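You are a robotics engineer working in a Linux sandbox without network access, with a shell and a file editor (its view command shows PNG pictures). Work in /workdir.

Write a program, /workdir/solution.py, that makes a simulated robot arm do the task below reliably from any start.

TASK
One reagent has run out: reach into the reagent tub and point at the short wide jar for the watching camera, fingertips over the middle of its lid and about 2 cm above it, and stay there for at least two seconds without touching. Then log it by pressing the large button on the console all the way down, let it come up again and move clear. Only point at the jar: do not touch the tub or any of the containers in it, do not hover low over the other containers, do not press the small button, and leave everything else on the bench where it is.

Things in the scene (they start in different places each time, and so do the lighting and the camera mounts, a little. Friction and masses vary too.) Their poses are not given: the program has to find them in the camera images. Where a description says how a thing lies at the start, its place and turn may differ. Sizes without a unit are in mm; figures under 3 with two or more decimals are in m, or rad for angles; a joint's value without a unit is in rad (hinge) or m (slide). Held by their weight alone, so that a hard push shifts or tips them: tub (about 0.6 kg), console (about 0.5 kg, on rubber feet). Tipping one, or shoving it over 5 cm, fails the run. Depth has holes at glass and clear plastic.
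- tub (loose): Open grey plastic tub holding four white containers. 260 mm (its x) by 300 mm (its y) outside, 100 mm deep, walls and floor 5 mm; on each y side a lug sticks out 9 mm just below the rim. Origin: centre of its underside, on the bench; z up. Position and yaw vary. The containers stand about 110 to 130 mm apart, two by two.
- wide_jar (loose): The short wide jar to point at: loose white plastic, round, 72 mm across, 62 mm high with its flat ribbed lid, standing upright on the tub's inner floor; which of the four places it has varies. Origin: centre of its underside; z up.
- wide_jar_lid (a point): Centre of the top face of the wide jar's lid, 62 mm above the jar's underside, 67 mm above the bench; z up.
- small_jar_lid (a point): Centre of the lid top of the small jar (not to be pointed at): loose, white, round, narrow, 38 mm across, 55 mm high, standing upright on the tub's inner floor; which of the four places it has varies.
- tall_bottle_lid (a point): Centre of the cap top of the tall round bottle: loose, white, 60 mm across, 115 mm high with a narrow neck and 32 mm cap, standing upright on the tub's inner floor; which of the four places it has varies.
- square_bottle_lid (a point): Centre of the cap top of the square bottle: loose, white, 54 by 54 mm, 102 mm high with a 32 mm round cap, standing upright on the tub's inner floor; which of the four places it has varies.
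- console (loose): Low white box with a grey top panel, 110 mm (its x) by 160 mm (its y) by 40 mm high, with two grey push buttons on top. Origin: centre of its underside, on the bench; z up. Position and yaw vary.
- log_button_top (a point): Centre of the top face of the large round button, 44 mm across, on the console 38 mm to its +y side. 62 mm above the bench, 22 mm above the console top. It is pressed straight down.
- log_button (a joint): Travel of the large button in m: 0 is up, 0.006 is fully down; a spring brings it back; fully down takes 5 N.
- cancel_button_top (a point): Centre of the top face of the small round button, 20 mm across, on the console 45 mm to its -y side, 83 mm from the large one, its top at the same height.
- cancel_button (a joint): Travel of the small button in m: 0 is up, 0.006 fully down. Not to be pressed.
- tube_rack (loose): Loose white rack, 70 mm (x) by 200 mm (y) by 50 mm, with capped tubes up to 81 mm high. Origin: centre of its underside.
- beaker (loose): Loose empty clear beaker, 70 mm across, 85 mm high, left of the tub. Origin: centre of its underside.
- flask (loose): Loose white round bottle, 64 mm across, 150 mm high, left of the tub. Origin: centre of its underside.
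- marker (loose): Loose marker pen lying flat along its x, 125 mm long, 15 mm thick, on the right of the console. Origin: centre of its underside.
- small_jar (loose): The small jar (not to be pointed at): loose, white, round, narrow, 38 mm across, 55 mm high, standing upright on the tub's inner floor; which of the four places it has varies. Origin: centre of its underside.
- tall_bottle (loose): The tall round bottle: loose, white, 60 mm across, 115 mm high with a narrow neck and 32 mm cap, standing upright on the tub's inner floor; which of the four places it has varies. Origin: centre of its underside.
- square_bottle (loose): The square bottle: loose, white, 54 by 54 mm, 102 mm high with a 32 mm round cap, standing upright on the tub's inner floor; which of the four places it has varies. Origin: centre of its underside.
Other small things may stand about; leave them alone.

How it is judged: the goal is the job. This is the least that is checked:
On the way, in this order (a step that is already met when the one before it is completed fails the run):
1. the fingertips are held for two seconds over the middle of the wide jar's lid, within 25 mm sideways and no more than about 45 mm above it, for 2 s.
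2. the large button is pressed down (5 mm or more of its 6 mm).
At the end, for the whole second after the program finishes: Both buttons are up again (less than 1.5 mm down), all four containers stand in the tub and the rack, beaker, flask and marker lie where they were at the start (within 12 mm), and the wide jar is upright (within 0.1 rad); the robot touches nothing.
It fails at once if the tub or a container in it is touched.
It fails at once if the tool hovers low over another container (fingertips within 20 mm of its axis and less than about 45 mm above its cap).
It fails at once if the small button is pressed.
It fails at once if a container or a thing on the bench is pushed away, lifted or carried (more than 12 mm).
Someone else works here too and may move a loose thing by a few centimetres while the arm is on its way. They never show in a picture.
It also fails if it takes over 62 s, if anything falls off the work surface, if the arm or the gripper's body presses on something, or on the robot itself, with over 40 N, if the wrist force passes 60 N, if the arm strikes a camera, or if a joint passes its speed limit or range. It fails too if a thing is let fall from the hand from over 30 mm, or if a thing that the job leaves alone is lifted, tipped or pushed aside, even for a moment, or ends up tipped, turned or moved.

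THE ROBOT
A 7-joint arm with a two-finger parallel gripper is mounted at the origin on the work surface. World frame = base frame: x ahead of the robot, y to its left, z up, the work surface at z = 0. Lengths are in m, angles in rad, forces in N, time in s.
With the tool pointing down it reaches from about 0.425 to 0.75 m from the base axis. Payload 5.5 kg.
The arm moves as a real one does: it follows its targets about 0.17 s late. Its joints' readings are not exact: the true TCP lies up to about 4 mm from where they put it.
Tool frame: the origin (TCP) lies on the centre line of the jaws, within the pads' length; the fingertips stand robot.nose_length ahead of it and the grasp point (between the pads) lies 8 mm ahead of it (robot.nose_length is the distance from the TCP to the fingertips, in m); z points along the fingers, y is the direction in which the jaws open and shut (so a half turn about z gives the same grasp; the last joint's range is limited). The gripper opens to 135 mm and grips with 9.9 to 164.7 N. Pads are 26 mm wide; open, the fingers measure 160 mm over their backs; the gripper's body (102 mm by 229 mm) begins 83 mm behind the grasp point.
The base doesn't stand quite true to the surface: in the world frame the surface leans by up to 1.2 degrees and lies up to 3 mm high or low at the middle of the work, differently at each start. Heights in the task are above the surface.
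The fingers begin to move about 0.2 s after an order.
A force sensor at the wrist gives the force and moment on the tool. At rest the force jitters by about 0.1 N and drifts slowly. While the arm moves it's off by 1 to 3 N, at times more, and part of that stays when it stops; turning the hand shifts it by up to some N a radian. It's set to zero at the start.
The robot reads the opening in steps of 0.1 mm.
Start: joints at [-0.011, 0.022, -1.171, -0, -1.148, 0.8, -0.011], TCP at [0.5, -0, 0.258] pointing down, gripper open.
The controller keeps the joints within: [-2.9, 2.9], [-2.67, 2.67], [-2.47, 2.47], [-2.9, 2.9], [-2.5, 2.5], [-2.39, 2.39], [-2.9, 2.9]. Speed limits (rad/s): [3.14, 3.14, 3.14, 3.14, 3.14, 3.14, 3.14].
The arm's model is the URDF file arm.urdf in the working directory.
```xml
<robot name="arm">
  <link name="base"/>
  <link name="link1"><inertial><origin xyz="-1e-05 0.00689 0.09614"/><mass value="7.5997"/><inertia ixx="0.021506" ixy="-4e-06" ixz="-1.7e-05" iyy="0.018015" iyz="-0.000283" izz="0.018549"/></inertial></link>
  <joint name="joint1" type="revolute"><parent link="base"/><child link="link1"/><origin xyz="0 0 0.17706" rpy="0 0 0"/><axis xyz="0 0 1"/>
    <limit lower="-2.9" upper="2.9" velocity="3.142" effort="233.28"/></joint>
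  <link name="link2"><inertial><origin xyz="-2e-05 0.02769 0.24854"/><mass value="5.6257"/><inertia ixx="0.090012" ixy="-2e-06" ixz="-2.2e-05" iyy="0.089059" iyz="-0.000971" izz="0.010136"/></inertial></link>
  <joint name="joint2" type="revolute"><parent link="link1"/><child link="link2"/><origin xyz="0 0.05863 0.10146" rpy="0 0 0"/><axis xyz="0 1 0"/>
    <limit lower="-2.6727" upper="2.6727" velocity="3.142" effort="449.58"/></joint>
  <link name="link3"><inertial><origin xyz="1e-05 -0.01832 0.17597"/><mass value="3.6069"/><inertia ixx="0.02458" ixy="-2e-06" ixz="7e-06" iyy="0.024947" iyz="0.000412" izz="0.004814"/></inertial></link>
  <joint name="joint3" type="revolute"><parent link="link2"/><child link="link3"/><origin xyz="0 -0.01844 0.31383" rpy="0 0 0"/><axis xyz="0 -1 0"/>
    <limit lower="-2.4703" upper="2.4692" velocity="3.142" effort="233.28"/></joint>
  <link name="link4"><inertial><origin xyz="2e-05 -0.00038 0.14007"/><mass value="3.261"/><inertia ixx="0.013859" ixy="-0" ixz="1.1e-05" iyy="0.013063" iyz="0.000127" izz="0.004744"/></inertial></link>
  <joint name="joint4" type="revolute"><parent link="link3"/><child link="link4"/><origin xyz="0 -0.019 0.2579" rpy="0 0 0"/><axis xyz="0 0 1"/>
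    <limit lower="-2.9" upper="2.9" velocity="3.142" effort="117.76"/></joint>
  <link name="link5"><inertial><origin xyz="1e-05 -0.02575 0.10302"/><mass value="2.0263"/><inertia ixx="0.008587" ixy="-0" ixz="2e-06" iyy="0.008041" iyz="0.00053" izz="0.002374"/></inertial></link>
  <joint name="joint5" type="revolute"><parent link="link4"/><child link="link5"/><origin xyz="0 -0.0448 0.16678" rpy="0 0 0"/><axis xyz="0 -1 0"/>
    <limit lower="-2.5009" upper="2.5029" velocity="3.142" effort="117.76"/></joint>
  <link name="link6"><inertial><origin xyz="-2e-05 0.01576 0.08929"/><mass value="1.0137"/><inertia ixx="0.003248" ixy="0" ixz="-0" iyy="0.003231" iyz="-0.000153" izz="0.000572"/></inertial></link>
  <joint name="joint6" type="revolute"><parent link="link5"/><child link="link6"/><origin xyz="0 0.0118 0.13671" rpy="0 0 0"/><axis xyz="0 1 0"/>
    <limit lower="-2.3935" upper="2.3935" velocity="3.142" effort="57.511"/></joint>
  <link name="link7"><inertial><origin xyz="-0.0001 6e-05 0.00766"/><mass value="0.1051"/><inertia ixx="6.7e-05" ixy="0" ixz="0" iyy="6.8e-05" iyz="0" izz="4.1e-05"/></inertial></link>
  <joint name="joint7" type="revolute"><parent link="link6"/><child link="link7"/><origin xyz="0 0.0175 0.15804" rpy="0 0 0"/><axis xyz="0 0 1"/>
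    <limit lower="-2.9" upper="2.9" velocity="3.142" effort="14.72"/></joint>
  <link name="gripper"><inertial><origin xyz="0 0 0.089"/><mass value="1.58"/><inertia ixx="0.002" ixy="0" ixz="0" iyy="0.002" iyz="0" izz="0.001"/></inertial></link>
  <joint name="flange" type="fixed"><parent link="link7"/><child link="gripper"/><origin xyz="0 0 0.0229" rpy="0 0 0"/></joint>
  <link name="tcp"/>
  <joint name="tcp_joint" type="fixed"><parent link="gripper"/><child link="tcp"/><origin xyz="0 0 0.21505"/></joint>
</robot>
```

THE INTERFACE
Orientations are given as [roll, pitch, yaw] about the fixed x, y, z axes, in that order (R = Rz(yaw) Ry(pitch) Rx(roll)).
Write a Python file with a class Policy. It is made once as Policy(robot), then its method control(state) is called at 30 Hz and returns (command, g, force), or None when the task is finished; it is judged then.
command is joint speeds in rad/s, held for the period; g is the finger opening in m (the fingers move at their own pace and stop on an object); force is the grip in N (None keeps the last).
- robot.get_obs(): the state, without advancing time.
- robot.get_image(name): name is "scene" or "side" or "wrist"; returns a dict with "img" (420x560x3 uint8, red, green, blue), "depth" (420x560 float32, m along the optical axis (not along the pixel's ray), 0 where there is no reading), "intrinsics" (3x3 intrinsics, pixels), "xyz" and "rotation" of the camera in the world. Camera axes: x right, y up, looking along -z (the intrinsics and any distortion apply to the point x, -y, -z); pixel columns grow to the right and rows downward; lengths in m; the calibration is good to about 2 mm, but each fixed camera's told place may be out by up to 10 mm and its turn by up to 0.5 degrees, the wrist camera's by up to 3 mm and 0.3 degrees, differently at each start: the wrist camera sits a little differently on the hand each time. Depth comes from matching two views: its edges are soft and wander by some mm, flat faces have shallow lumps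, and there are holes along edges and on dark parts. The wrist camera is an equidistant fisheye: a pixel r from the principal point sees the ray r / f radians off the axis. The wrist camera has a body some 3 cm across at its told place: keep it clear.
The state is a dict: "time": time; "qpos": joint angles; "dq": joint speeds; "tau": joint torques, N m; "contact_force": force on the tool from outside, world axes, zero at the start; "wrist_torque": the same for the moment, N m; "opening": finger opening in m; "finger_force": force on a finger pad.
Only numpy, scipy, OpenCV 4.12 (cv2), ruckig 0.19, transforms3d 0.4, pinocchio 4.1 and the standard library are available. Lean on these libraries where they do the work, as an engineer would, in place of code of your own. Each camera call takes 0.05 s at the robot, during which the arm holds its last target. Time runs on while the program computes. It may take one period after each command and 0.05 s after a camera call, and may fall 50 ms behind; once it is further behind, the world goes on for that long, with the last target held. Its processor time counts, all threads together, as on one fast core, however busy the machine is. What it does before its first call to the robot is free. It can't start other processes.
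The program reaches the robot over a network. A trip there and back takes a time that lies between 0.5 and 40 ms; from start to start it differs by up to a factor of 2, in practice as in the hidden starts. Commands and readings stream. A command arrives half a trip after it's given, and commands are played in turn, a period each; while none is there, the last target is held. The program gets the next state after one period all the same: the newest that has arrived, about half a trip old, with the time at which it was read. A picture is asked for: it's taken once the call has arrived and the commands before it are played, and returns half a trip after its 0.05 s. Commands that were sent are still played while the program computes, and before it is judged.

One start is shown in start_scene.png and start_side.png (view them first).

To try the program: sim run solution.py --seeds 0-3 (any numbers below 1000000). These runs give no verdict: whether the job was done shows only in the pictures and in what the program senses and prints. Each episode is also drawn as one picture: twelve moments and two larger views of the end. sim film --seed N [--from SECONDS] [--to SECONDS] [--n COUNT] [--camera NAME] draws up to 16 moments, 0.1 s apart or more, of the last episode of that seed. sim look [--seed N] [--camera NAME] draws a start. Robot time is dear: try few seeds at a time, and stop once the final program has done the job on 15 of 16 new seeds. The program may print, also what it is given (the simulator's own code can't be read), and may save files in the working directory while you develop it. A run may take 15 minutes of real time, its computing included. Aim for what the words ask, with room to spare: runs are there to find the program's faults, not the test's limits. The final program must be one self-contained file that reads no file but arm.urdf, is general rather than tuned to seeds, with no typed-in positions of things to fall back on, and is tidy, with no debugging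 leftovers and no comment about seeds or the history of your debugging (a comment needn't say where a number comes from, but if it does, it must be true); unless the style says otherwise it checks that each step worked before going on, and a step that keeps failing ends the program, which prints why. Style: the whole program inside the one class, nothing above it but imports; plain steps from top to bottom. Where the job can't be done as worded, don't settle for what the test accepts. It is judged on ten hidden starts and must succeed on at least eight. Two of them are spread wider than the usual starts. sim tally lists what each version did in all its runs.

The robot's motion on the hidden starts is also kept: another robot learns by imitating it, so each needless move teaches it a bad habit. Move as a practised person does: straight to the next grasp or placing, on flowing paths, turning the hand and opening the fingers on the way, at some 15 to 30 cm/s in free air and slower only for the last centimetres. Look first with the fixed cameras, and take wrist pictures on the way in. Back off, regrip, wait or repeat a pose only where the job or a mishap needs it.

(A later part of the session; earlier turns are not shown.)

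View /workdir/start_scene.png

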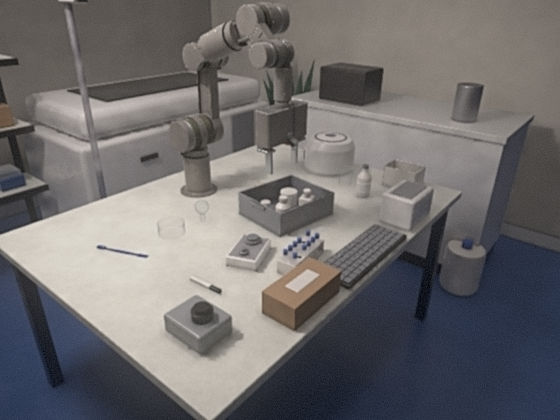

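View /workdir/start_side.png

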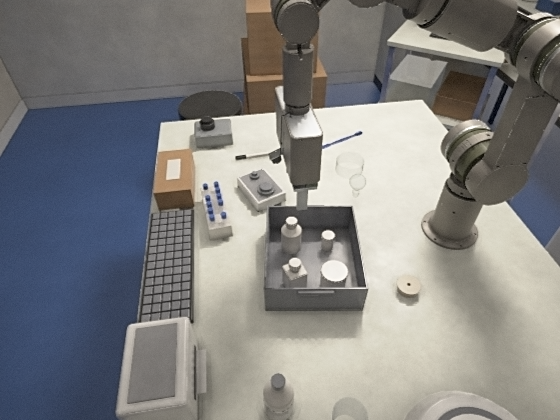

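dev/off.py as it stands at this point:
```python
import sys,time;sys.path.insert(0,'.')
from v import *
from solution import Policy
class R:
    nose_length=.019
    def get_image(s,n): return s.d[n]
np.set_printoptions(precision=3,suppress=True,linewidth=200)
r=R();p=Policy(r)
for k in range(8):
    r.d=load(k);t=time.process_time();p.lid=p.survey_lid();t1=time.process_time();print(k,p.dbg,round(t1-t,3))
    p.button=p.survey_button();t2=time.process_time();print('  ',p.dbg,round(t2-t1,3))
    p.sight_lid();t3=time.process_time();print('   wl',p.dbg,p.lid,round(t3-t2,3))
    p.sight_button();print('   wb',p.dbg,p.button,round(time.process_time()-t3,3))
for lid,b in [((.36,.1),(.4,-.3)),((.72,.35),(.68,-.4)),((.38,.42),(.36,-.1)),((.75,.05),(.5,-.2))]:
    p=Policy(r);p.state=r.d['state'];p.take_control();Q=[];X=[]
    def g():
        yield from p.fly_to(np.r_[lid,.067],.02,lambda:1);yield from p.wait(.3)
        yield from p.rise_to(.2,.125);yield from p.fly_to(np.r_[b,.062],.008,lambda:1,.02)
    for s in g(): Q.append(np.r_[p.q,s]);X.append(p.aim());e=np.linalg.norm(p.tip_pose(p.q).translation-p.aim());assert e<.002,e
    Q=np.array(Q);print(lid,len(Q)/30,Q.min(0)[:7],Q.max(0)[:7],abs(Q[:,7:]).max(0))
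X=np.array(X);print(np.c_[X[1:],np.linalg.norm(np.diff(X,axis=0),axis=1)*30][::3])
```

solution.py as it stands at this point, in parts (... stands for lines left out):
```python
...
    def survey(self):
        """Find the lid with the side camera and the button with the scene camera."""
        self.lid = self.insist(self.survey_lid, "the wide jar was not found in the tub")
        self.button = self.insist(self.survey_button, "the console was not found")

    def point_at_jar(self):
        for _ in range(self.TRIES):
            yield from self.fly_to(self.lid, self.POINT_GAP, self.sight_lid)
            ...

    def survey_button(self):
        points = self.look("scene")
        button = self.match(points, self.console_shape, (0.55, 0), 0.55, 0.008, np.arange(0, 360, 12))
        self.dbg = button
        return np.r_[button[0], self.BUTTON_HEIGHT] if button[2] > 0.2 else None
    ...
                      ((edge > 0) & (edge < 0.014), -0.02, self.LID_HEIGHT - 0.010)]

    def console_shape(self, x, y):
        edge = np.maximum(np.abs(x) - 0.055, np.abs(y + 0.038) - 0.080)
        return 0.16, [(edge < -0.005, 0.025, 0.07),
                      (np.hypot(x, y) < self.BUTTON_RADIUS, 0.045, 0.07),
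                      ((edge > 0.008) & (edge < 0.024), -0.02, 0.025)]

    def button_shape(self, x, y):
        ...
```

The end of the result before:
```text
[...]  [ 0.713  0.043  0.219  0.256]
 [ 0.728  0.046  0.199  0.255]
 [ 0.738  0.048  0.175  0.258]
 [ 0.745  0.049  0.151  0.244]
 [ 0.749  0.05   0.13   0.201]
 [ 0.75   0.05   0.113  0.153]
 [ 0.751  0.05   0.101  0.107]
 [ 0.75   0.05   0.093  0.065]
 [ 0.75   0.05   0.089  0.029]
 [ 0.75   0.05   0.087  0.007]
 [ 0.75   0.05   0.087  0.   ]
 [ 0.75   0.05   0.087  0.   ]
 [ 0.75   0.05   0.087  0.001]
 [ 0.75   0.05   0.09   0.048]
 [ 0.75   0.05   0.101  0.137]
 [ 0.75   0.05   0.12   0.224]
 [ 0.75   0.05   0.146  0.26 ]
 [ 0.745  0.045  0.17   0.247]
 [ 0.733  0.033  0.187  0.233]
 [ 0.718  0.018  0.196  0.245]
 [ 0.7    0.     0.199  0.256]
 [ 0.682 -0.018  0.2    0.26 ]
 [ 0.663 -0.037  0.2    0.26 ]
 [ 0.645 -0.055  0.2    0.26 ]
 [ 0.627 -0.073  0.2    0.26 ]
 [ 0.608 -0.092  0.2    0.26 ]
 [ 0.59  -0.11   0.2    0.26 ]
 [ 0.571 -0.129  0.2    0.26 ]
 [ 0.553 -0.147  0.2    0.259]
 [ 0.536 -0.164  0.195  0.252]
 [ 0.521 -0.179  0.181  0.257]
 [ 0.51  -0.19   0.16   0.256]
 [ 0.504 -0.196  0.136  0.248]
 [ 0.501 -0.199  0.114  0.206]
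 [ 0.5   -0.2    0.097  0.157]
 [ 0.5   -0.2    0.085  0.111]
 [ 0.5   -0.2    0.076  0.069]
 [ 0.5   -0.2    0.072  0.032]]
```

```bash
cd /workdir; python3 - <<'E'
s=open('solution.py').read()
s=s.replace("""        self.button = self.insist(self.survey_button, "the console was not found")
""","""        self.button = self.insist(self.survey_button, "the console was not found")
        self.sight_button()
""")
s=s.replace("np.arange(0, 360, 12)","np.arange(0, 180, 10)").replace("np.abs(y + 0.038)","np.abs(y)")
s=s.replace("""        return 0.16, [(edge < -0.005, 0.025, 0.07),
                      (np.hypot(x, y) < self.BUTTON_RADIUS, 0.045, 0.07),
""","""        return 0.135, [(edge < -0.005, 0.025, 0.065),
""")
open('solution.py','w').write(s)
E
cat > dev/log.txt <<'E'

import pickle as _pk
_Base=Policy
class _R:
    def __init__(s,r,o): s.r=r;s.o=o;s.nose_length=r.nose_length
    def get_obs(s): return s.r.get_obs()
    def get_image(s,n):
        p=s.r.get_image(n);s.o.pics.append((n,s.o.state['time'],p));return p
class Policy(_Base):
    def __init__(s,r):
        s.pics=[];s.log=[];s.seen=[];super().__init__(_R(r,s))
    def sight(s,target,*a):
        ok=super().sight(target,*a)
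        s.seen.append((s.state['time'],'lid' if target is s.lid else 'btn',ok,target.copy(),s.tip()));return ok
    def control(s,st):
        c=super().control(st)
        s.log.append(dict(st,tip=s.tip(),aim=s.aim(),cmd=None if c is None else c[0]))
        if c is None:
            tag='%d_%d'%(s.pics[0][2]['xyz'][0]*1e5,s.pics[0][2]['xyz'][1]*1e5)
            print('TAG',tag);_pk.dump((s.log,s.pics,s.seen),open(f'/workdir/logs/{tag}.pkl','wb'))
        return c
E
cat > dev/go.sh <<'E'
cd /workdir; mkdir -p logs; cat solution.py dev/log.txt > dev/logged.py; sim run dev/logged.py --seeds $1 | tee dev/last.txt
python3 - <<'P'
import re,os
for s,t in re.findall(r'seed (\d+):.*?TAG (\S+)',open('dev/last.txt').read(),re.S): os.replace(f'logs/{t}.pkl',f'logs/{s}.pkl')
P
E
cat > dev/show.py <<'E'
import pickle,sys,numpy as np
np.set_printoptions(precision=4,suppress=True,linewidth=200)
log,pics,seen=pickle.load(open(f'/workdir/logs/{sys.argv[1]}.pkl','rb'))
for s in seen: print('%.2f'%s[0],*s[1:])
if len(sys.argv)>2:
  for a,b in zip(log,log[1:]):
    print('%.3f'%b['time'],b['tip'],b['aim'],'v%.3f'%(np.linalg.norm(b['tip']-a['tip'])/max(b['time']-a['time'],1e-3)),b['contact_force'].round(1),'%.3f'%b['opening'])
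E
OMP_NUM_THREADS=1 python3 dev/off.py | head -32|grep -v wl; bash dev/go.sh 0-0; python3 dev/show.py 0 1; ls pics
```

```text
0 ((array([0.502, 0.192]), np.float64(2.705260340591211), np.float32(0.50354403)), (array([0.486, 0.28 ]), np.float64(0.0), np.float32(0.6868473))) 0.061
   (array([ 0.446, -0.2  ]), np.float64(0.17453292519943295), np.float32(0.752759)) 0.032
   wb (array([ 0.436, -0.16 ]), np.float32(0.90905124)) [ 0.436 -0.16   0.068] 0.028
1 ((array([0.542, 0.2  ]), np.float64(0.17453292519943295), np.float32(0.7448874)), (array([0.598, 0.156]), np.float64(0.0), np.float32(0.72296673))) 0.06
   (array([ 0.47 , -0.376]), np.float64(0.17453292519943295), np.float32(0.7794808)) 0.033
   wb (array([ 0.462, -0.342]), np.float32(0.68886995)) [ 0.462 -0.342  0.055] 0.029
2 ((array([0.614, 0.072]), np.float64(0.0), np.float32(0.64977986)), (array([0.558, 0.132]), np.float64(0.0), np.float32(0.6663403))) 0.046
   (array([ 0.414, -0.272]), np.float64(2.9670597283903604), np.float32(0.68479204)) 0.024
   wb (array([ 0.414, -0.218]), np.float32(0.8448479)) [ 0.414 -0.218  0.058] 0.019
3 ((array([0.606, 0.248]), np.float64(0.08726646259971647), np.float32(0.6844891)), (array([0.57 , 0.176]), np.float64(0.0), np.float32(0.78180206))) 0.044
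   (array([ 0.582, -0.344]), np.float64(0.3490658503988659), np.float32(0.77207446)) 0.025
   wb (array([ 0.568, -0.302]), np.float32(0.74106646)) [ 0.568 -0.302  0.062] 0.021
4 ((array([0.518, 0.176]), np.float64(2.8797932657906435), np.float32(0.66299844)), (array([0.562, 0.096]), np.float64(0.0), np.float32(0.7074046))) 0.046
   (array([ 0.478, -0.384]), np.float64(2.9670597283903604), np.float32(0.7320662)) 0.026
   wb (array([ 0.482, -0.34 ]), np.float32(0.6995723)) [ 0.482 -0.34   0.065] 0.023
5 ((array([0.462, 0.272]), np.float64(2.9670597283903604), np.float32(0.6410086)), (array([0.53, 0.34]), np.float64(0.0), np.float32(0.70381516))) 0.057
   (array([ 0.534, -0.232]), np.float64(0.3490658503988659), np.float32(0.7780014)) 0.03
   wb (array([ 0.524, -0.188]), np.float32(0.8301386)) [ 0.524 -0.188  0.055] 0.019
6 ((array([0.478, 0.064]), np.float64(0.08726646259971647), np.float32(0.4868005)), (array([ 0.546, -0.004]), np.float64(0.0), np.float32(0.6037148))) 0.044
   (array([ 0.558, -0.312]), np.float64(2.6179938779914944), np.float32(0.68061036)) 0.024
   wb (array([ 0.562, -0.27 ]), np.float32(0.7752147)) [ 0.562 -0.27   0.065] 0.018
7 ((array([0.534, 0.208]), np.float64(2.705260340591211), np.float32(0.6192464)), (array([0.466, 0.176]), np.float64(0.0), np.float32(0.72838855))) 0.044
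   (array([ 0.542, -0.32 ]), np.float64(0.3490658503988659), np.float32(0.7622973)) 0.028
   wb (array([ 0.532, -0.292]), np.float32(0.7431112)) [ 0.532 -0.292  0.058] 0.028
seed 0: ran (12.45 s)
  peaks (forces smoothed over 0.04 s; joint_speed as a share of its limit): {'wrist_N': 17.86, 'joint_speed': 0.18}
  printed:
    Pointed at the wide jar and logged it.
    TAG 64306_74329
seed 0 drawn, picture: /workdir/pics/film_9_0.png
1 run
0.00 btn True [ 0.436  -0.16    0.0677] [0.4996 0.     0.238 ]
1.17 lid True [0.492  0.278  0.0759] [0.4929 0.16   0.2399]
1.57 lid True [0.49   0.28   0.0759] [0.4882 0.2384 0.2226]
1.93 lid True [0.488  0.282  0.0754] [0.4913 0.2734 0.155 ]
2.66 lid True [0.488  0.282  0.0748] [0.4886 0.282  0.0969]
2.92 lid True [0.488  0.282  0.0749] [0.4886 0.282  0.0965]
3.17 lid True [0.488  0.282  0.0748] [0.4885 0.282  0.0964]
3.44 lid True [0.488  0.282  0.0748] [0.4885 0.282  0.0964]
3.70 lid True [0.488  0.282  0.0749] [0.4885 0.282  0.0964]
3.96 lid True [0.488  0.282  0.0748] [0.4885 0.282  0.0964]
4.22 lid True [0.488  0.282  0.0748] [0.4883 0.2823 0.0964]
4.48 lid True [0.488  0.282  0.0748] [0.4881 0.2827 0.0964]
4.74 lid True [0.488  0.282  0.0748] [0.4881 0.2827 0.0964]
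5.01 lid True [0.488  0.282  0.0749] [0.4881 0.2827 0.0964]
7.10 btn True [ 0.434  -0.16    0.0679] [ 0.455  -0.002   0.2034]
7.63 btn True [ 0.438  -0.162   0.0671] [ 0.4377 -0.1173  0.1951]
7.96 btn True [ 0.434  -0.162   0.0664] [ 0.4358 -0.154   0.1419]
11.08 btn True [ 0.436  -0.162   0.0663] [ 0.4351 -0.1625  0.1414]
0.200 [0.4996 0.     0.238 ] [0.4996 0.0004 0.238 ] v0.000 [-0.2 -0.  -0.2] 0.135
0.233 [0.4996 0.     0.238 ] [0.4995 0.0012 0.238 ] v0.000 [-0. -0. -0.] 0.135
0.267 [0.4996 0.     0.238 ] [0.4994 0.0028 0.238 ] v0.000 [-0.  -0.1 -0. ] 0.135
0.300 [0.4996 0.     0.238 ] [0.4992 0.0054 0.238 ] v0.000 [-0.1  0.  -0. ] 0.135
0.333 [0.4996 0.     0.238 ] [0.499  0.0089 0.238 ] v0.000 [-0.   0.1 -0.1] 0.135
0.367 [0.4996 0.0001 0.238 ] [0.4988 0.0135 0.238 ] v0.001 [-0.1 -1.4 -0. ] 0.135
0.400 [0.4996 0.0006 0.238 ] [0.4986 0.0191 0.238 ] v0.017 [-0.2 -1.   0.3] 0.134
0.433 [0.4996 0.0019 0.238 ] [0.4983 0.0257 0.238 ] v0.038 [-0.1 -1.4  0.1] 0.130
0.467 [0.4996 0.0039 0.238 ] [0.498  0.0331 0.238 ] v0.061 [-0.2 -1.3 -0.2] 0.124
0.500 [0.4996 0.0068 0.238 ] [0.4976 0.0412 0.238 ] v0.087 [-0.  -1.4  0.2] 0.118
0.533 [0.4995 0.0106 0.238 ] [0.4972 0.0498 0.238 ] v0.114 [-0.1 -0.9 -1.1] 0.112
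0.567 [0.4994 0.0153 0.238 ] [0.4968 0.0584 0.238 ] v0.141 [ 0.1 -0.7 -1.2] 0.105
0.600 [0.4992 0.0209 0.238 ] [0.4964 0.0671 0.238 ] v0.168 [-0.6 -1.3 -0.1] 0.098
0.633 [0.4989 0.0272 0.238 ] [0.496  0.0757 0.238 ] v0.190 [-0.3 -0.2 -0.6] 0.092
0.667 [0.4985 0.0341 0.238 ] [0.4956 0.0844 0.238 ] v0.208 [-0.  -0.3  0.4] 0.085
0.700 [0.4979 0.0416 0.238 ] [0.4951 0.093  0.238 ] v0.223 [-0.7 -0.6 -0. ] 0.078
0.733 [0.4972 0.0493 0.238 ] [0.4947 0.1017 0.238 ] v0.234 [-0.8 -1.  -1. ] 0.072
0.767 [0.4966 0.0573 0.2383] [0.4943 0.1103 0.238 ] v0.241 [-1.8 -0.6  0.8] 0.065
0.800 [0.4961 0.0656 0.2389] [0.4939 0.119  0.238 ] v0.248 [-0.6  0.  -0.1] 0.058
0.833 [0.4957 0.0739 0.2393] [0.4934 0.1277 0.238 ] v0.252 [-2.1 -0.8  0.4] 0.051
0.867 [0.4956 0.0824 0.2395] [0.493  0.1363 0.238 ] v0.254 [-0.8 -0.7 -0.5] 0.045
0.900 [0.4957 0.091  0.2396] [0.4926 0.145  0.238 ] v0.258 [-0.8 -0.7 -0.3] 0.038
0.933 [0.4959 0.0997 0.2397] [0.4922 0.1536 0.238 ] v0.260 [ 0.6 -0.2 -1.1] 0.031
0.967 [0.4956 0.1083 0.2397] [0.4917 0.1623 0.238 ] v0.258 [-0.8 -0.6 -0.8] 0.024
1.000 [0.4951 0.1169 0.2398] [0.4913 0.1709 0.238 ] v0.258 [ 0.1  0.2 -0.7] 0.018
1.033 [0.4946 0.1255 0.2398] [0.4909 0.1796 0.238 ] v0.259 [0.1 0.6 0.8] 0.011
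1.067 [0.4941 0.1341 0.2398] [0.4905 0.1882 0.2379] v0.258 [-0.3  1.2 -0. ] 0.005
1.100 [0.4937 0.1427 0.2398] [0.4901 0.1968 0.2376] v0.259 [-0.  -0.  -0.4] 0.003
1.133 [0.4933 0.1514 0.2398] [0.4897 0.2052 0.2368] v0.260 [ 0.4  0.7 -0.3] 0.001
1.167 [0.4929 0.16   0.2399] [0.4893 0.2134 0.2352] v0.259 [ 0.3 -0.1 -0.6] 0.001
1.267 [0.4918 0.1845 0.2394] [0.489  0.2214 0.2326] v0.245 [-0.4  2.6 -0.1] 0.001
1.300 [0.4914 0.1905 0.2392] [0.4889 0.2289 0.2291] v0.181 [-0.9  0.6 -0.2] 0.001
1.333 [0.491  0.196  0.2388] [0.4888 0.236  0.2245] v0.166 [-1.  -0.1  0.2] 0.001
1.367 [0.4906 0.2017 0.2382] [0.4889 0.2425 0.219 ] v0.172 [-0.4  0.9  0.1] 0.001
1.400 [0.4904 0.2078 0.2369] [0.489  0.2482 0.2127] v0.186 [0.1 0.8 0.4] 0.001
1.433 [0.4899 0.214  0.235 ] [0.4892 0.2532 0.2059] v0.198 [ 0.6 -0.7  0.9] 0.001
1.467 [0.4891 0.2203 0.2324] [0.4895 0.2576 0.1987] v0.204 [-0.1  0.1  0. ] 0.001
1.500 [0.4882 0.2263 0.2295] [0.4898 0.2614 0.1911] v0.204 [ 0.1  1.3 -0.2] 0.001
1.533 [0.4877 0.2323 0.2265] [0.4902 0.2647 0.1832] v0.201 [-0.9  1.   1.3] 0.001
1.567 [0.4882 0.2384 0.2226] [0.4905 0.2677 0.1752] v0.216 [-1.3  0.5  2.3] 0.001
1.658 [0.4906 0.253  0.206 ] [0.4907 0.2704 0.1672] v0.243 [ 0.8  1.8 -0.7] 0.001
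1.692 [0.4909 0.2565 0.2001] [0.4907 0.2728 0.1594] v0.205 [ 0.3  0.7 -1.2] 0.001
1.725 [0.4908 0.2594 0.1946] [0.4907 0.2748 0.152 ] v0.185 [0.3 1.1 0. ] 0.001
1.758 [0.4908 0.262  0.1889] [0.4906 0.2765 0.145 ] v0.190 [-0.4  0.6  0. ] 0.001
1.792 [0.491  0.2646 0.1826] [0.4904 0.2778 0.1384] v0.203 [-1.   0.6  0.3] 0.001
1.825 [0.4912 0.2671 0.1759] [0.4903 0.2788 0.1323] v0.216 [0.1 0.5 0.6] 0.001
1.858 [0.4913 0.2695 0.1689] [0.4902 0.2796 0.1268] v0.222 [ 0.9 -0.4 -0.3] 0.001
1.892 [0.4914 0.2716 0.1619] [0.4901 0.2801 0.1217] v0.219 [ 1.1  0.6 -0. ] 0.001
1.925 [0.4913 0.2734 0.155 ] [0.49   0.2805 0.1171] v0.213 [ 1.1  0.8 -0.5] 0.001
2.025 [0.4909 0.2774 0.1368] [0.4897 0.2808 0.113 ] v0.187 [ 0.5  0.8 -2.2] 0.001
2.058 [0.4907 0.2781 0.1324] [0.4892 0.2811 0.1094] v0.132 [ 0.   0.4 -1.1] 0.001
2.092 [0.4906 0.2787 0.1288] [0.4888 0.2814 0.1063] v0.110 [-0.1  0.3 -0.5] 0.001
2.125 [0.4906 0.2793 0.1253] [0.4884 0.2817 0.1036] v0.105 [-0.6  0.3  0. ] 0.001
2.158 [0.4905 0.2798 0.1218] [0.4882 0.2819 0.1014] v0.106 [-0.4  0.4 -0.4] 0.001
2.192 [0.4904 0.2802 0.1183] [0.488  0.2821 0.0996] v0.106 [-0.3  0.2 -0.2] 0.001
2.225 [0.4902 0.2806 0.1149] [0.4879 0.2821 0.0982] v0.104 [-0.6  0.  -0.1] 0.001
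2.258 [0.4899 0.2809 0.1117] [0.4878 0.2821 0.0972] v0.098 [ 0.2  0.4 -0. ] 0.001
2.292 [0.4895 0.2812 0.1087] [0.4878 0.2821 0.0965] v0.089 [ 0.1  0.7 -0.3] 0.001
2.325 [0.4892 0.2814 0.1061] [0.4879 0.2821 0.0961] v0.079 [-0.   0.5 -0.4] 0.001
2.358 [0.489  0.2816 0.1039] [0.4879 0.2821 0.0959] v0.068 [-0.4  0.3 -1. ] 0.001
2.392 [0.4888 0.2817 0.102 ] [0.4879 0.2821 0.0958] v0.056 [-0.4 -0.1 -1.1] 0.001
2.425 [0.4887 0.2818 0.1006] [0.4879 0.2821 0.0958] v0.045 [-0.2  0.2 -0.8] 0.001
2.458 [0.4886 0.2819 0.0994] [0.4879 0.2821 0.0958] v0.035 [-0.1  0.2 -0.7] 0.001
2.492 [0.4886 0.2819 0.0985] [0.4879 0.2821 0.0958] v0.026 [-0.3 -0.  -0.7] 0.001
2.525 [0.4886 0.2819 0.0979] [0.4879 0.2821 0.0958] v0.019 [-0.3 -0.1 -0.4] 0.001
2.558 [0.4886 0.282  0.0975] [0.4879 0.2821 0.0958] v0.013 [-0.   0.1 -0. ] 0.001
2.592 [0.4886 0.282  0.0972] [0.4879 0.2821 0.0958] v0.009 [-0.1  0.1 -0.3] 0.001
2.625 [0.4886 0.282  0.097 ] [0.4879 0.2821 0.0958] v0.006 [ 0.2 -0.1 -0.2] 0.001
2.658 [0.4886 0.282  0.0969] [0.4879 0.2821 0.0958] v0.004 [ 0.1  0.1 -0.1] 0.001
2.750 [0.4886 0.282  0.0967] [0.4879 0.2821 0.0958] v0.002 [-0.1  0.1 -0.2] 0.001
2.783 [0.4886 0.282  0.0966] [0.4879 0.2821 0.0958] v0.001 [ 0.3  0.1 -0.4] 0.001
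2.817 [0.4886 0.282  0.0966] [0.4879 0.2821 0.0958] v0.001 [ 0.2 -0.  -0.2] 0.001
2.850 [0.4886 0.282  0.0966] [0.4879 0.2821 0.0958] v0.001 [-0.1 -0.1 -0.1] 0.001
2.883 [0.4886 0.282  0.0965] [0.4879 0.2821 0.0958] v0.001 [ 0.  -0.  -0.1] 0.001
2.917 [0.4886 0.282  0.0965] [0.4879 0.2821 0.0958] v0.001 [ 0.1  0.1 -0.2] 0.001
3.008 [0.4886 0.282  0.0965] [0.4879 0.2821 0.0958] v0.001 [0.1 0.  0. ] 0.001
3.042 [0.4885 0.282  0.0965] [0.4879 0.2821 0.0958] v0.000 [ 0.   0.1 -0.1] 0.001
3.075 [0.4885 0.282  0.0964] [0.4879 0.2821 0.0958] v0.000 [ 0.1  0.1 -0.2] 0.001
3.108 [0.4885 0.282  0.0964] [0.4879 0.2821 0.0958] v0.000 [ 0.2  0.3 -0.1] 0.001
3.142 [0.4885 0.282  0.0964] [0.4879 0.2821 0.0958] v0.000 [ 0.2  0.1 -0.1] 0.001
3.175 [0.4885 0.282  0.0964] [0.4879 0.2821 0.0958] v0.000 [ 0.1  0.  -0.2] 0.001
3.275 [0.4885 0.282  0.0964] [0.4879 0.2821 0.0958] v0.000 [ 0.1  0.2 -0.3] 0.001
3.308 [0.4885 0.282  0.0964] [0.4879 0.2821 0.0958] v0.000 [ 0.2  0.1 -0.2] 0.001
3.342 [0.4885 0.282  0.0964] [0.4879 0.2821 0.0958] v0.000 [ 0.1  0.  -0.1] 0.001
3.375 [0.4885 0.282  0.0964] [0.4879 0.2821 0.0958] v0.000 [ 0.1 -0.  -0.1] 0.001
3.408 [0.4885 0.282  0.0964] [0.4879 0.2821 0.0958] v0.000 [ 0.  -0.1 -0.2] 0.001
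3.442 [0.4885 0.282  0.0964] [0.4879 0.2821 0.0958] v0.000 [ 0.2  0.1 -0.1] 0.001
3.533 [0.4885 0.282  0.0964] [0.4879 0.2821 0.0958] v0.000 [ 0.2  0.2 -0.1] 0.001
3.567 [0.4885 0.282  0.0964] [0.4879 0.2821 0.0958] v0.000 [ 0.1  0.  -0. ] 0.001
3.600 [0.4885 0.282  0.0964] [0.4879 0.2821 0.0958] v0.000 [ 0.   0.1 -0.1] 0.001
3.633 [0.4885 0.282  0.0964] [0.4879 0.2821 0.0958] v0.000 [-0.   0.1 -0.2] 0.001
3.667 [0.4885 0.282  0.0964] [0.4879 0.2821 0.0958] v0.000 [ 0.2  0.1 -0.2] 0.001
3.700 [0.4885 0.282  0.0964] [0.4879 0.2821 0.0958] v0.000 [ 0.1  0.1 -0.1] 0.001
3.792 [0.4885 0.282  0.0964] [0.4879 0.2821 0.0958] v0.000 [ 0.2  0.1 -0.1] 0.001
3.825 [0.4885 0.282  0.0964] [0.4879 0.2821 0.0958] v0.000 [-0.1  0.  -0.1] 0.001
3.858 [0.4885 0.282  0.0964] [0.4879 0.2821 0.0958] v0.000 [ 0.1  0.  -0. ] 0.001
3.892 [0.4885 0.282  0.0964] [0.4879 0.2821 0.0958] v0.000 [ 0.1  0.1 -0.2] 0.001
3.925 [0.4885 0.282  0.0964] [0.4879 0.2821 0.0958] v0.000 [ 0.1  0.1 -0.2] 0.001
3.958 [0.4885 0.282  0.0964] [0.4879 0.2821 0.0958] v0.000 [ 0.2  0.  -0. ] 0.001
4.058 [0.4885 0.282  0.0964] [0.4879 0.2821 0.0958] v0.000 [ 0.1  0.1 -0. ] 0.001
4.092 [0.4885 0.282  0.0964] [0.4879 0.2821 0.0958] v0.000 [ 0.1  0.2 -0.1] 0.001
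4.125 [0.4885 0.282  0.0964] [0.4879 0.2821 0.0958] v0.000 [ 0.1  0.1 -0. ] 0.001
4.158 [0.4885 0.282  0.0964] [0.4879 0.2821 0.0958] v0.000 [ 0.1 -0.1 -0.1] 0.001
4.192 [0.4885 0.2821 0.0964] [0.4879 0.2821 0.0958] v0.003 [ 0.3 -0.4 -0. ] 0.001
4.225 [0.4883 0.2823 0.0964] [0.4879 0.2821 0.0958] v0.009 [ 0.2 -0.2 -0.1] 0.001
4.317 [0.4881 0.2827 0.0964] [0.4879 0.2821 0.0958] v0.004 [ 0.2  0.2 -0.2] 0.001
4.350 [0.4881 0.2827 0.0964] [0.4879 0.2821 0.0958] v0.000 [ 0.2 -0.1 -0.1] 0.001
4.383 [0.4881 0.2827 0.0964] [0.4879 0.2821 0.0958] v0.000 [ 0.2 -0.1 -0.2] 0.001
4.417 [0.4881 0.2827 0.0964] [0.4879 0.2821 0.0958] v0.000 [ 0.3  0.1 -0.1] 0.001
4.450 [0.4881 0.2827 0.0964] [0.4879 0.2821 0.0958] v0.000 [ 0.2  0.1 -0.2] 0.001
4.483 [0.4881 0.2827 0.0964] [0.4879 0.2821 0.0958] v0.000 [ 0.1  0.1 -0.2] 0.001
4.575 [0.4881 0.2827 0.0964] [0.4879 0.2821 0.0958] v0.000 [ 0.2  0.1 -0.2] 0.001
4.608 [0.4881 0.2827 0.0964] [0.4879 0.2821 0.0958] v0.000 [ 0.1  0.1 -0.1] 0.001
4.642 [0.4881 0.2827 0.0964] [0.4879 0.2821 0.0958] v0.000 [ 0.3 -0.1 -0.1] 0.001
4.675 [0.4881 0.2827 0.0964] [0.4879 0.2821 0.0958] v0.000 [ 0.2  0.1 -0.3] 0.001
4.708 [0.4881 0.2827 0.0964] [0.4879 0.2821 0.0958] v0.000 [ 0.2  0.  -0.2] 0.001
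4.742 [0.4881 0.2827 0.0964] [0.4879 0.2821 0.0958] v0.000 [ 0.1  0.  -0.2] 0.001
4.842 [0.4881 0.2827 0.0964] [0.4879 0.2821 0.0958] v0.000 [ 0.2  0.2 -0.1] 0.001
4.875 [0.4881 0.2827 0.0964] [0.4879 0.2821 0.0958] v0.000 [ 0.2 -0.  -0.2] 0.001
4.908 [0.4881 0.2827 0.0964] [0.4879 0.2821 0.0958] v0.000 [ 0.3  0.  -0.3] 0.001
4.942 [0.4881 0.2827 0.0964] [0.4879 0.2821 0.0958] v0.000 [ 0.2  0.  -0.1] 0.001
4.975 [0.4881 0.2827 0.0964] [0.4879 0.2821 0.0958] v0.000 [ 0.2 -0.  -0.3] 0.001
5.008 [0.4881 0.2827 0.0964] [0.4879 0.2821 0.0958] v0.000 [ 0.2 -0.  -0.2] 0.001
5.100 [0.4881 0.2827 0.0964] [0.4879 0.2821 0.0958] v0.000 [ 0.2 -0.  -0.2] 0.001
5.133 [0.4881 0.2827 0.0964] [0.4879 0.2821 0.0958] v0.000 [ 0.1 -0.1 -0.1] 0.001
5.167 [0.4881 0.2827 0.0964] [0.4879 0.2821 0.0958] v0.000 [ 0.1 -0.2 -0.2] 0.001
5.200 [0.4881 0.2827 0.0964] [0.4879 0.2821 0.0958] v0.000 [ 0.1  0.  -0.3] 0.001
5.233 [0.4881 0.2827 0.0964] [0.4879 0.2821 0.0958] v0.000 [ 0.2 -0.  -0. ] 0.001
5.267 [0.4881 0.2827 0.0964] [0.4879 0.2821 0.0959] v0.000 [ 0.3 -0.  -0.1] 0.001
5.300 [0.4881 0.2827 0.0964] [0.4879 0.2821 0.0962] v0.000 [ 0.2  0.1 -0.3] 0.001
5.333 [0.4881 0.2827 0.0964] [0.4879 0.2821 0.097 ] v0.000 [ 0.1 -0.  -0. ] 0.001
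5.367 [0.4881 0.2827 0.0964] [0.4879 0.2821 0.0986] v0.000 [ 0.4  0.  -0.1] 0.001
5.400 [0.4881 0.2827 0.0964] [0.4879 0.2821 0.1012] v0.000 [ 0.1  0.1 -0.3] 0.001
5.433 [0.4881 0.2827 0.0964] [0.4879 0.2821 0.1047] v0.000 [ 0.2  0.1 -0.3] 0.001
5.467 [0.4881 0.2827 0.0964] [0.4879 0.2821 0.1093] v0.000 [ 0.2  0.1 -0.1] 0.001
5.500 [0.4881 0.2827 0.0964] [0.4879 0.2821 0.1149] v0.000 [ 0.1  0.  -0.3] 0.001
5.533 [0.4881 0.2827 0.0964] [0.4879 0.2821 0.1214] v0.001 [-0.7 -0.6 -1.5] 0.001
5.567 [0.4888 0.2831 0.0973] [0.4879 0.2821 0.1288] v0.035 [-0.5 -0.4 -2. ] 0.001
5.600 [0.4897 0.2836 0.0996] [0.4879 0.282  0.1368] v0.075 [-0.   0.4 -1.6] 0.001
5.633 [0.4901 0.2838 0.103 ] [0.4878 0.2817 0.1451] v0.105 [-0.1  0.9 -1.5] 0.001
5.667 [0.49   0.2837 0.1074] [0.4876 0.2809 0.1534] v0.131 [ 1.2  0.4 -0.6] 0.001
5.700 [0.4894 0.2834 0.1125] [0.4873 0.2793 0.1616] v0.156 [-0.1 -0.2 -0.6] 0.001
5.733 [0.489  0.2832 0.1183] [0.487  0.2767 0.1693] v0.173 [ 0.5 -0.5  0.4] 0.001
5.767 [0.4888 0.283  0.1247] [0.4866 0.2732 0.1763] v0.191 [ 0.6 -0.5 -0.9] 0.001
5.800 [0.4887 0.283  0.1317] [0.4861 0.2686 0.1827] v0.212 [ 0.7  0.  -0.4] 0.001
5.833 [0.4885 0.2829 0.1392] [0.4855 0.2631 0.1883] v0.223 [ 0.9 -0.3 -0.6] 0.001
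5.867 [0.4881 0.2824 0.1467] [0.4848 0.2567 0.1928] v0.227 [0.2 0.5 0.2] 0.001
5.900 [0.4877 0.2809 0.1541] [0.4841 0.2497 0.1964] v0.227 [-0.1  0.2  1.2] 0.001
5.933 [0.4873 0.2785 0.1613] [0.4833 0.2423 0.199 ] v0.227 [1.3 2.4 1.2] 0.001
5.967 [0.4868 0.2749 0.1682] [0.4825 0.2345 0.2008] v0.234 [1.3 1.8 1.8] 0.001
6.000 [0.4861 0.2701 0.1747] [0.4816 0.2264 0.2017] v0.242 [1.1 2.2 1.5] 0.001
6.033 [0.4854 0.2645 0.1806] [0.4806 0.2182 0.202 ] v0.245 [0.3 1.2 1.4] 0.001
6.067 [0.4848 0.2582 0.1857] [0.4797 0.2097 0.2018] v0.245 [-0.   1.8  1.3] 0.001
6.100 [0.4846 0.2515 0.1906] [0.4787 0.2012 0.2013] v0.249 [-0.3  1.   0.3] 0.001
6.133 [0.485  0.2448 0.1955] [0.4777 0.1926 0.2008] v0.251 [0.1 0.8 2.1] 0.001
6.167 [0.4849 0.2374 0.1991] [0.4766 0.184  0.2005] v0.245 [0.4 0.5 2.8] 0.001
6.200 [0.4837 0.2294 0.2014] [0.4756 0.1754 0.2003] v0.253 [0.5 0.7 2. ] 0.001
6.233 [0.4818 0.2208 0.2026] [0.4746 0.1668 0.2002] v0.267 [-0.6  0.   1.2] 0.001
6.267 [0.4797 0.212  0.2032] [0.4736 0.1582 0.2001] v0.270 [-1.9 -0.6  0.6] 0.001
6.300 [0.4783 0.2035 0.2035] [0.4726 0.1496 0.2001] v0.260 [-1.6 -1.   0.4] 0.001
6.333 [0.4774 0.1951 0.2036] [0.4716 0.141  0.2001] v0.254 [-1.1 -0.5  0.9] 0.001
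6.367 [0.4766 0.1867 0.2036] [0.4705 0.1324 0.2   ] v0.254 [-0.5 -0.2 -0.2] 0.001
6.400 [0.4757 0.1782 0.2036] [0.4695 0.1238 0.2   ] v0.256 [-0.3  0.3 -0.7] 0.001
6.433 [0.4748 0.1696 0.2036] [0.4685 0.1152 0.2   ] v0.258 [-0.7  0.1 -0.7] 0.001
6.467 [0.4738 0.1611 0.2035] [0.4675 0.1065 0.2   ] v0.258 [-0.9 -0.4 -0.1] 0.001
6.500 [0.4728 0.1525 0.2035] [0.4665 0.0979 0.2   ] v0.259 [-1.4 -0.2 -0.6] 0.001
6.533 [0.4718 0.1439 0.2035] [0.4655 0.0893 0.2   ] v0.259 [-1.3 -0.8  0.1] 0.001
6.567 [0.4708 0.1353 0.2035] [0.4644 0.0807 0.2   ] v0.259 [-1.2 -0.9 -0.4] 0.001
6.600 [0.4698 0.1267 0.2035] [0.4634 0.0721 0.2   ] v0.260 [-0.6 -0.5 -0.4] 0.001
6.633 [0.4688 0.1181 0.2035] [0.4624 0.0635 0.2   ] v0.260 [-0.3  0.1 -0.1] 0.001
6.667 [0.4678 0.1096 0.2035] [0.4614 0.0549 0.2   ] v0.259 [ 1.1 -0.1 -0.2] 0.001
6.700 [0.4668 0.101  0.2034] [0.4604 0.0463 0.2   ] v0.260 [ 1.5 -0.   0.7] 0.001
6.733 [0.4658 0.0924 0.2034] [0.4594 0.0377 0.2   ] v0.260 [-0.4 -0.4  0.2] 0.001
6.767 [0.4648 0.0838 0.2034] [0.4583 0.0291 0.2   ] v0.259 [-0.1 -0.3 -0.5] 0.001
6.800 [0.4639 0.0752 0.2034] [0.4573 0.0205 0.2   ] v0.260 [-0.4 -0.3 -0.4] 0.001
6.833 [0.4629 0.0666 0.2034] [0.4563 0.0119 0.2   ] v0.260 [ 0.5 -0.5  0.5] 0.001
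6.867 [0.4619 0.058  0.2034] [0.4553 0.0033 0.2   ] v0.259 [0.1 0.3 1.3] 0.001
6.900 [0.4609 0.0495 0.2034] [ 0.4543 -0.0053  0.2   ] v0.259 [-0.7  0.   1.6] 0.001
6.933 [0.4599 0.0409 0.2034] [ 0.4533 -0.0139  0.2   ] v0.259 [-0.1  0.3  0.8] 0.001
6.967 [0.4589 0.0323 0.2034] [ 0.4522 -0.0226  0.2   ] v0.259 [-0.1  0.1  0.1] 0.001
7.000 [0.4579 0.0237 0.2034] [ 0.4512 -0.0312  0.2   ] v0.259 [-0.1  0.3  0.3] 0.001
7.033 [0.4569 0.0151 0.2034] [ 0.4502 -0.0398  0.2   ] v0.259 [ 0.6 -0.8  0.4] 0.001
7.067 [0.4559 0.0066 0.2034] [ 0.4492 -0.0484  0.2   ] v0.259 [-0.5  0.   0.4] 0.001
7.100 [ 0.455  -0.002   0.2034] [ 0.4481 -0.057   0.2   ] v0.259 [0.3 0.6 0.8] 0.001
7.200 [ 0.4521 -0.0264  0.2034] [ 0.447  -0.0656  0.2   ] v0.245 [-0.7 -2.1  0.2] 0.001
7.233 [ 0.4513 -0.0323  0.2034] [ 0.4458 -0.0742  0.2   ] v0.180 [-0.1  0.8 -0.4] 0.001
7.267 [ 0.4506 -0.0379  0.2034] [ 0.4446 -0.0827  0.2   ] v0.168 [-0.6  1.4 -0.2] 0.001
7.300 [ 0.4498 -0.0438  0.2034] [ 0.4434 -0.0912  0.1997] v0.179 [-0.1  0.8 -0.4] 0.001
7.333 [ 0.449  -0.0502  0.2034] [ 0.4423 -0.0996  0.1988] v0.195 [ 0.4  0.6 -0.2] 0.001
7.367 [ 0.4482 -0.0572  0.2034] [ 0.4412 -0.1077  0.1972] v0.210 [0.6 1.  0.3] 0.001
7.400 [ 0.4472 -0.0646  0.2034] [ 0.4401 -0.1155  0.1947] v0.224 [-0.1  1.   1.1] 0.001
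7.433 [ 0.4461 -0.0722  0.2034] [ 0.4391 -0.1229  0.1911] v0.233 [-0.2  1.1 -0. ] 0.001
7.467 [ 0.4449 -0.0801  0.2034] [ 0.4381 -0.1298  0.1865] v0.237 [0.1 0.9 0.8] 0.001
7.500 [ 0.4436 -0.0879  0.203 ] [ 0.4372 -0.136   0.181 ] v0.240 [0.1 0.3 0.9] 0.001
7.533 [ 0.4421 -0.0957  0.202 ] [ 0.4364 -0.1414  0.1747] v0.239 [0.4 0.5 0.8] 0.001
7.567 [ 0.4404 -0.1032  0.2005] [ 0.4357 -0.1459  0.1677] v0.235 [0.4 0.  0.4] 0.001
7.600 [ 0.4388 -0.1104  0.1982] [ 0.4351 -0.1496  0.1603] v0.232 [-0.5 -0.1  0.5] 0.001
7.633 [ 0.4377 -0.1173  0.1951] [ 0.4347 -0.1526  0.1526] v0.229 [-1.  -0.5  1.5] 0.001
7.725 [ 0.436  -0.1334  0.1825] [ 0.4346 -0.1552  0.1447] v0.224 [-0.8 -1.  -1.7] 0.001
7.758 [ 0.4355 -0.1375  0.1781] [ 0.435  -0.1574  0.1369] v0.182 [-0.6 -0.2  0.8] 0.001
7.792 [ 0.4353 -0.141   0.1734] [ 0.4356 -0.159   0.1293] v0.174 [-0.3  0.2  1.4] 0.001
7.825 [ 0.4353 -0.1442  0.1681] [ 0.4363 -0.1603  0.1222] v0.188 [-0.2  0.5  0.9] 0.001
7.858 [ 0.4354 -0.1472  0.162 ] [ 0.4369 -0.1613  0.1157] v0.204 [ 0.6 -0.3  1.5] 0.001
7.892 [ 0.4355 -0.1498  0.1555] [ 0.4375 -0.162   0.1097] v0.210 [0.5 0.4 0.8] 0.001
7.925 [ 0.4356 -0.152   0.1487] [ 0.4379 -0.1624  0.1043] v0.213 [-0.6  0.9  1.1] 0.001
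7.958 [ 0.4358 -0.154   0.1419] [ 0.4381 -0.1626  0.0993] v0.212 [-0.5 -0.  -0.2] 0.001
8.050 [ 0.4368 -0.1579  0.1244] [ 0.438  -0.1627  0.0947] v0.196 [-0.3  0.3 -2.2] 0.001
8.083 [ 0.4373 -0.1588  0.1194] [ 0.4373 -0.1627  0.0905] v0.154 [ 0.1  0.4 -0.7] 0.001
8.117 [ 0.4377 -0.1596  0.115 ] [ 0.4364 -0.1626  0.087 ] v0.135 [-0.4  0.1  0.2] 0.001
8.150 [ 0.4381 -0.1601  0.1107] [ 0.4354 -0.1625  0.0839] v0.131 [-0.6 -0.6  0. ] 0.001
8.183 [ 0.4383 -0.1606  0.1063] [ 0.4347 -0.1624  0.0814] v0.131 [0.1 0.4 0.1] 0.001
8.217 [ 0.4383 -0.1609  0.102 ] [ 0.4341 -0.1622  0.0794] v0.130 [-0.3  0.4  0.1] 0.001
8.250 [ 0.438  -0.1611  0.0978] [ 0.4338 -0.1621  0.0778] v0.126 [ 0.4 -0.6 -0.3] 0.001
8.283 [ 0.4374 -0.1612  0.0939] [ 0.4337 -0.162   0.0766] v0.118 [ 0.5  0.1 -0.8] 0.001
8.317 [ 0.4368 -0.1612  0.0904] [ 0.4336 -0.162   0.0757] v0.108 [-0.2 -0.3 -0.3] 0.001
8.350 [ 0.4361 -0.1612  0.0872] [ 0.4337 -0.162   0.075 ] v0.098 [-0.7 -0.8 -0.2] 0.001
8.383 [ 0.4355 -0.1611  0.0844] [ 0.4338 -0.162   0.0744] v0.085 [-0.7 -0.  -0.3] 0.001
8.417 [ 0.4351 -0.1611  0.0821] [ 0.4338 -0.162   0.0739] v0.070 [-0.6  0.1 -0.4] 0.001
8.450 [ 0.4348 -0.1611  0.0803] [ 0.4338 -0.162   0.0734] v0.056 [-0.7  0.2 -0.3] 0.001
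8.483 [ 0.4346 -0.1611  0.0788] [ 0.4338 -0.162   0.0729] v0.043 [-0.2 -0.1 -0.1] 0.001
8.517 [ 0.4346 -0.1611  0.0777] [ 0.4338 -0.162   0.0724] v0.034 [-0.3  0.4 -0.4] 0.001
8.550 [ 0.4347 -0.1611  0.0768] [ 0.4338 -0.162   0.0719] v0.027 [-0.1  0.1 -0.3] 0.001
8.583 [ 0.4347 -0.1612  0.0761] [ 0.4338 -0.162   0.0714] v0.022 [-0.1  0.3 -0.4] 0.001
8.617 [ 0.4348 -0.1612  0.0754] [ 0.4338 -0.162   0.0709] v0.019 [-0.1 -0.5 -0.3] 0.001
8.650 [ 0.4349 -0.1612  0.0749] [ 0.4338 -0.162   0.0704] v0.018 [-0.3 -0.5  0.3] 0.001
8.683 [ 0.4349 -0.1612  0.0741] [ 0.4338 -0.162   0.0699] v0.022 [-0.  -0.1 -0.4] 0.001
8.717 [ 0.4348 -0.1612  0.0734] [ 0.4338 -0.162   0.0694] v0.021 [ 0.1 -0.1  0.4] 0.001
8.750 [ 0.4348 -0.1612  0.0728] [ 0.4338 -0.162   0.0689] v0.020 [ 0.2  0.2 -0.1] 0.001
8.783 [ 0.4347 -0.1612  0.0722] [ 0.4338 -0.162   0.0684] v0.018 [ 0.5  0.2 -0.1] 0.001
8.817 [ 0.4347 -0.1612  0.0716] [ 0.4338 -0.162   0.0679] v0.017 [-0.2  0.3 -0.4] 0.001
8.850 [ 0.4347 -0.1612  0.0711] [ 0.4338 -0.162   0.0674] v0.017 [-0.3  0.3 -0.2] 0.001
8.883 [ 0.4347 -0.1612  0.0705] [ 0.4338 -0.162   0.0669] v0.016 [-0.2  0.2 -0.2] 0.001
8.917 [ 0.4347 -0.1613  0.07  ] [ 0.4338 -0.162   0.0664] v0.016 [-0.1  0.4  0.3] 0.001
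8.950 [ 0.4345 -0.1616  0.0695] [ 0.4338 -0.162   0.0659] v0.018 [-0.7 -0.1 -0.1] 0.001
8.983 [ 0.4344 -0.1619  0.069 ] [ 0.4338 -0.162   0.0654] v0.018 [-0.3 -0.3  0.4] 0.001
9.017 [ 0.4343 -0.1621  0.0685] [ 0.4338 -0.162   0.0649] v0.016 [-0.3 -0.2  0.2] 0.001
9.050 [ 0.4343 -0.1622  0.068 ] [ 0.4338 -0.162   0.0644] v0.015 [-0.5 -0.4 -0. ] 0.001
9.083 [ 0.4343 -0.1622  0.0675] [ 0.4338 -0.162   0.0639] v0.015 [-0.6 -0.2  0.2] 0.001
9.117 [ 0.4343 -0.1622  0.067 ] [ 0.4338 -0.162   0.0634] v0.015 [-0.3 -0.3  0. ] 0.001
9.150 [ 0.4343 -0.1622  0.0665] [ 0.4338 -0.162   0.0629] v0.015 [0.  0.  0.1] 0.001
9.183 [ 0.4343 -0.1622  0.066 ] [ 0.4338 -0.162   0.0624] v0.015 [-0.1 -0.   0.2] 0.001
9.217 [ 0.4343 -0.1622  0.0655] [ 0.4338 -0.162   0.0619] v0.015 [-0.3 -0.3 -0. ] 0.001
9.250 [ 0.4343 -0.1622  0.065 ] [ 0.4338 -0.162   0.0614] v0.015 [-0.1  0.1  0.3] 0.001
9.283 [ 0.4343 -0.1622  0.0645] [ 0.4338 -0.162   0.0609] v0.015 [-0.   0.   0.2] 0.001
9.317 [ 0.4343 -0.1622  0.064 ] [ 0.4338 -0.162   0.0604] v0.015 [-0.   0.1  0. ] 0.001
9.350 [ 0.4343 -0.1622  0.0635] [ 0.4338 -0.162   0.0599] v0.015 [ 0.3  0.1 -0. ] 0.001
9.383 [ 0.4343 -0.1622  0.063 ] [ 0.4338 -0.162   0.0594] v0.015 [0.1 0.5 1.3] 0.001
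9.417 [ 0.4343 -0.1622  0.0625] [ 0.4338 -0.162   0.059 ] v0.014 [-0.2  0.4  1.7] 0.001
9.450 [ 0.4343 -0.1622  0.0621] [ 0.4338 -0.162   0.0587] v0.014 [-0.3  0.7  2.1] 0.001
9.483 [ 0.4343 -0.1622  0.0616] [ 0.4338 -0.162   0.0583] v0.014 [-0.2  0.7  2.3] 0.001
9.517 [ 0.4343 -0.1622  0.0611] [ 0.4338 -0.162   0.058 ] v0.014 [-0.4  0.9  2.2] 0.001
9.550 [ 0.4343 -0.1622  0.0607] [ 0.4338 -0.162   0.0577] v0.014 [-0.2  1.   2.6] 0.001
9.583 [ 0.4343 -0.1622  0.0602] [ 0.4338 -0.162   0.0574] v0.013 [-0.3  1.1  3. ] 0.001
9.617 [ 0.4343 -0.1622  0.0598] [ 0.4338 -0.162   0.0572] v0.012 [-0.   1.2  3.4] 0.001
9.650 [ 0.4343 -0.1622  0.0595] [ 0.4338 -0.162   0.057 ] v0.011 [-0.3  1.   3.6] 0.001
9.683 [ 0.4343 -0.1622  0.0591] [ 0.4338 -0.162   0.0568] v0.011 [-0.2  1.3  3.7] 0.001
9.717 [ 0.4343 -0.1622  0.0588] [ 0.4338 -0.162   0.0567] v0.010 [-0.6  1.4  3.7] 0.001
9.750 [ 0.4343 -0.1622  0.0585] [ 0.4338 -0.162   0.0565] v0.009 [-0.5  1.4  4. ] 0.001
9.783 [ 0.4343 -0.1622  0.0582] [ 0.4338 -0.162   0.0563] v0.008 [-0.4  1.6  4.1] 0.001
9.817 [ 0.4343 -0.1622  0.058 ] [ 0.4338 -0.162   0.0562] v0.007 [-0.2  1.8  4.2] 0.001
9.850 [ 0.4343 -0.1622  0.0577] [ 0.4338 -0.162   0.056 ] v0.007 [-0.2  1.9  4.8] 0.001
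9.883 [ 0.4343 -0.1622  0.0575] [ 0.4338 -0.162   0.0558] v0.006 [-0.4  1.8  4.6] 0.001
9.917 [ 0.4343 -0.1622  0.0573] [ 0.4338 -0.162   0.0557] v0.006 [-0.5  2.1  4.8] 0.001
9.950 [ 0.4343 -0.1622  0.0572] [ 0.4338 -0.162   0.0555] v0.006 [-0.5  2.1  5.1] 0.001
9.983 [ 0.4343 -0.1622  0.057 ] [ 0.4338 -0.162   0.0553] v0.005 [-0.9  2.6  7.8] 0.001
10.017 [ 0.4343 -0.1622  0.0569] [ 0.4338 -0.162   0.0552] v0.001 [-1.4  2.8 10.4] 0.001
10.050 [ 0.4343 -0.1622  0.0569] [ 0.4338 -0.162   0.0552] v0.001 [-1.3  3.  11.6] 0.001
10.083 [ 0.4343 -0.1622  0.0569] [ 0.4338 -0.162   0.0552] v0.001 [-1.4  3.4 13.2] 0.001
10.117 [ 0.4343 -0.1622  0.0568] [ 0.4338 -0.162   0.0552] v0.001 [-1.4  3.4 14.7] 0.001
10.150 [ 0.4343 -0.1622  0.0568] [ 0.4338 -0.162   0.0552] v0.001 [-1.7  3.7 15.7] 0.001
10.183 [ 0.4343 -0.1622  0.0568] [ 0.4338 -0.162   0.0552] v0.000 [-1.8  3.8 16.3] 0.001
10.217 [ 0.4343 -0.1622  0.0568] [ 0.4338 -0.162   0.0552] v0.000 [-2.   3.8 16.9] 0.001
10.250 [ 0.4343 -0.1622  0.0568] [ 0.4338 -0.162   0.0555] v0.000 [-2.2  3.9 17.4] 0.001
10.283 [ 0.4343 -0.1622  0.0568] [ 0.4338 -0.162   0.0564] v0.000 [-1.9  4.1 17.4] 0.001
10.317 [ 0.4343 -0.1622  0.0568] [ 0.4338 -0.162   0.058 ] v0.000 [-2.1  3.8 17.4] 0.001
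10.350 [ 0.4343 -0.1622  0.0568] [ 0.4338 -0.162   0.0605] v0.000 [-2.   3.9 17.5] 0.001
10.383 [ 0.4343 -0.1622  0.0568] [ 0.4338 -0.162   0.0641] v0.000 [-2.2  3.9 17.5] 0.001
10.417 [ 0.4343 -0.1622  0.0568] [ 0.4338 -0.162   0.0687] v0.000 [-2.2  3.9 17.6] 0.001
10.450 [ 0.4343 -0.1622  0.0568] [ 0.4338 -0.162   0.0742] v0.000 [-2.1  4.  17.4] 0.001
10.483 [ 0.4343 -0.1622  0.0568] [ 0.4338 -0.162   0.0808] v0.000 [-1.9  3.9 17.2] 0.001
10.517 [ 0.4346 -0.1623  0.0571] [ 0.4338 -0.162   0.088 ] v0.015 [-5.5  2.7  3.6] 0.001
10.550 [ 0.4356 -0.1627  0.0584] [ 0.4338 -0.162   0.0957] v0.050 [-2.   1.3  2.6] 0.001
10.583 [ 0.4359 -0.1628  0.0609] [ 0.4338 -0.162   0.1036] v0.074 [-1.6  0.4  1.1] 0.001
10.617 [ 0.4357 -0.1627  0.0645] [ 0.4338 -0.162   0.1114] v0.108 [ 0.8 -0.6 -2.4] 0.001
10.650 [ 0.4352 -0.1626  0.0696] [ 0.4338 -0.162   0.1189] v0.154 [ 0.3 -0.7 -1.4] 0.001
10.683 [ 0.4348 -0.1624  0.0759] [ 0.4338 -0.162   0.1259] v0.190 [ 0.1 -0.1  0.5] 0.001
10.717 [ 0.4348 -0.1624  0.0827] [ 0.4338 -0.162   0.132 ] v0.206 [-0.3 -0.3  0.9] 0.001
10.750 [ 0.4351 -0.1625  0.0899] [ 0.4338 -0.162   0.1371] v0.214 [-0.4 -1.   0.7] 0.001
10.783 [ 0.4355 -0.1626  0.0971] [ 0.4338 -0.162   0.1412] v0.217 [-1.1 -0.9  0.1] 0.001
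10.817 [ 0.4358 -0.1628  0.1042] [ 0.4338 -0.162   0.1444] v0.213 [-0.4 -1.3  0.5] 0.001
10.850 [ 0.436  -0.1628  0.1109] [ 0.4338 -0.162   0.1466] v0.203 [-0.5 -0.8 -0.1] 0.001
10.883 [ 0.4361 -0.1629  0.1172] [ 0.4338 -0.162   0.1479] v0.188 [ 0.1 -0.2  1.4] 0.001
10.917 [ 0.4362 -0.1629  0.1228] [ 0.4338 -0.162   0.1486] v0.168 [ 0.8 -0.4  0.8] 0.001
10.950 [ 0.4362 -0.1629  0.1277] [ 0.4338 -0.162   0.1488] v0.148 [ 1.  -0.6  0.6] 0.001
10.983 [ 0.4359 -0.1628  0.1321] [ 0.4338 -0.162   0.1488] v0.132 [ 0.3 -0.3  0.8] 0.001
11.017 [ 0.4356 -0.1627  0.1359] [ 0.4338 -0.162   0.1488] v0.113 [ 0.2 -0.3  1.2] 0.001
11.050 [ 0.4353 -0.1626  0.139 ] [ 0.4338 -0.162   0.1488] v0.093 [0.7 0.3 1. ] 0.001
11.083 [ 0.4351 -0.1625  0.1414] [ 0.4338 -0.162   0.1488] v0.072 [-0.2 -0.3  0.2] 0.001
a.png
b.png
film_9_0.png
scene.png
side.png
wrist.png
```

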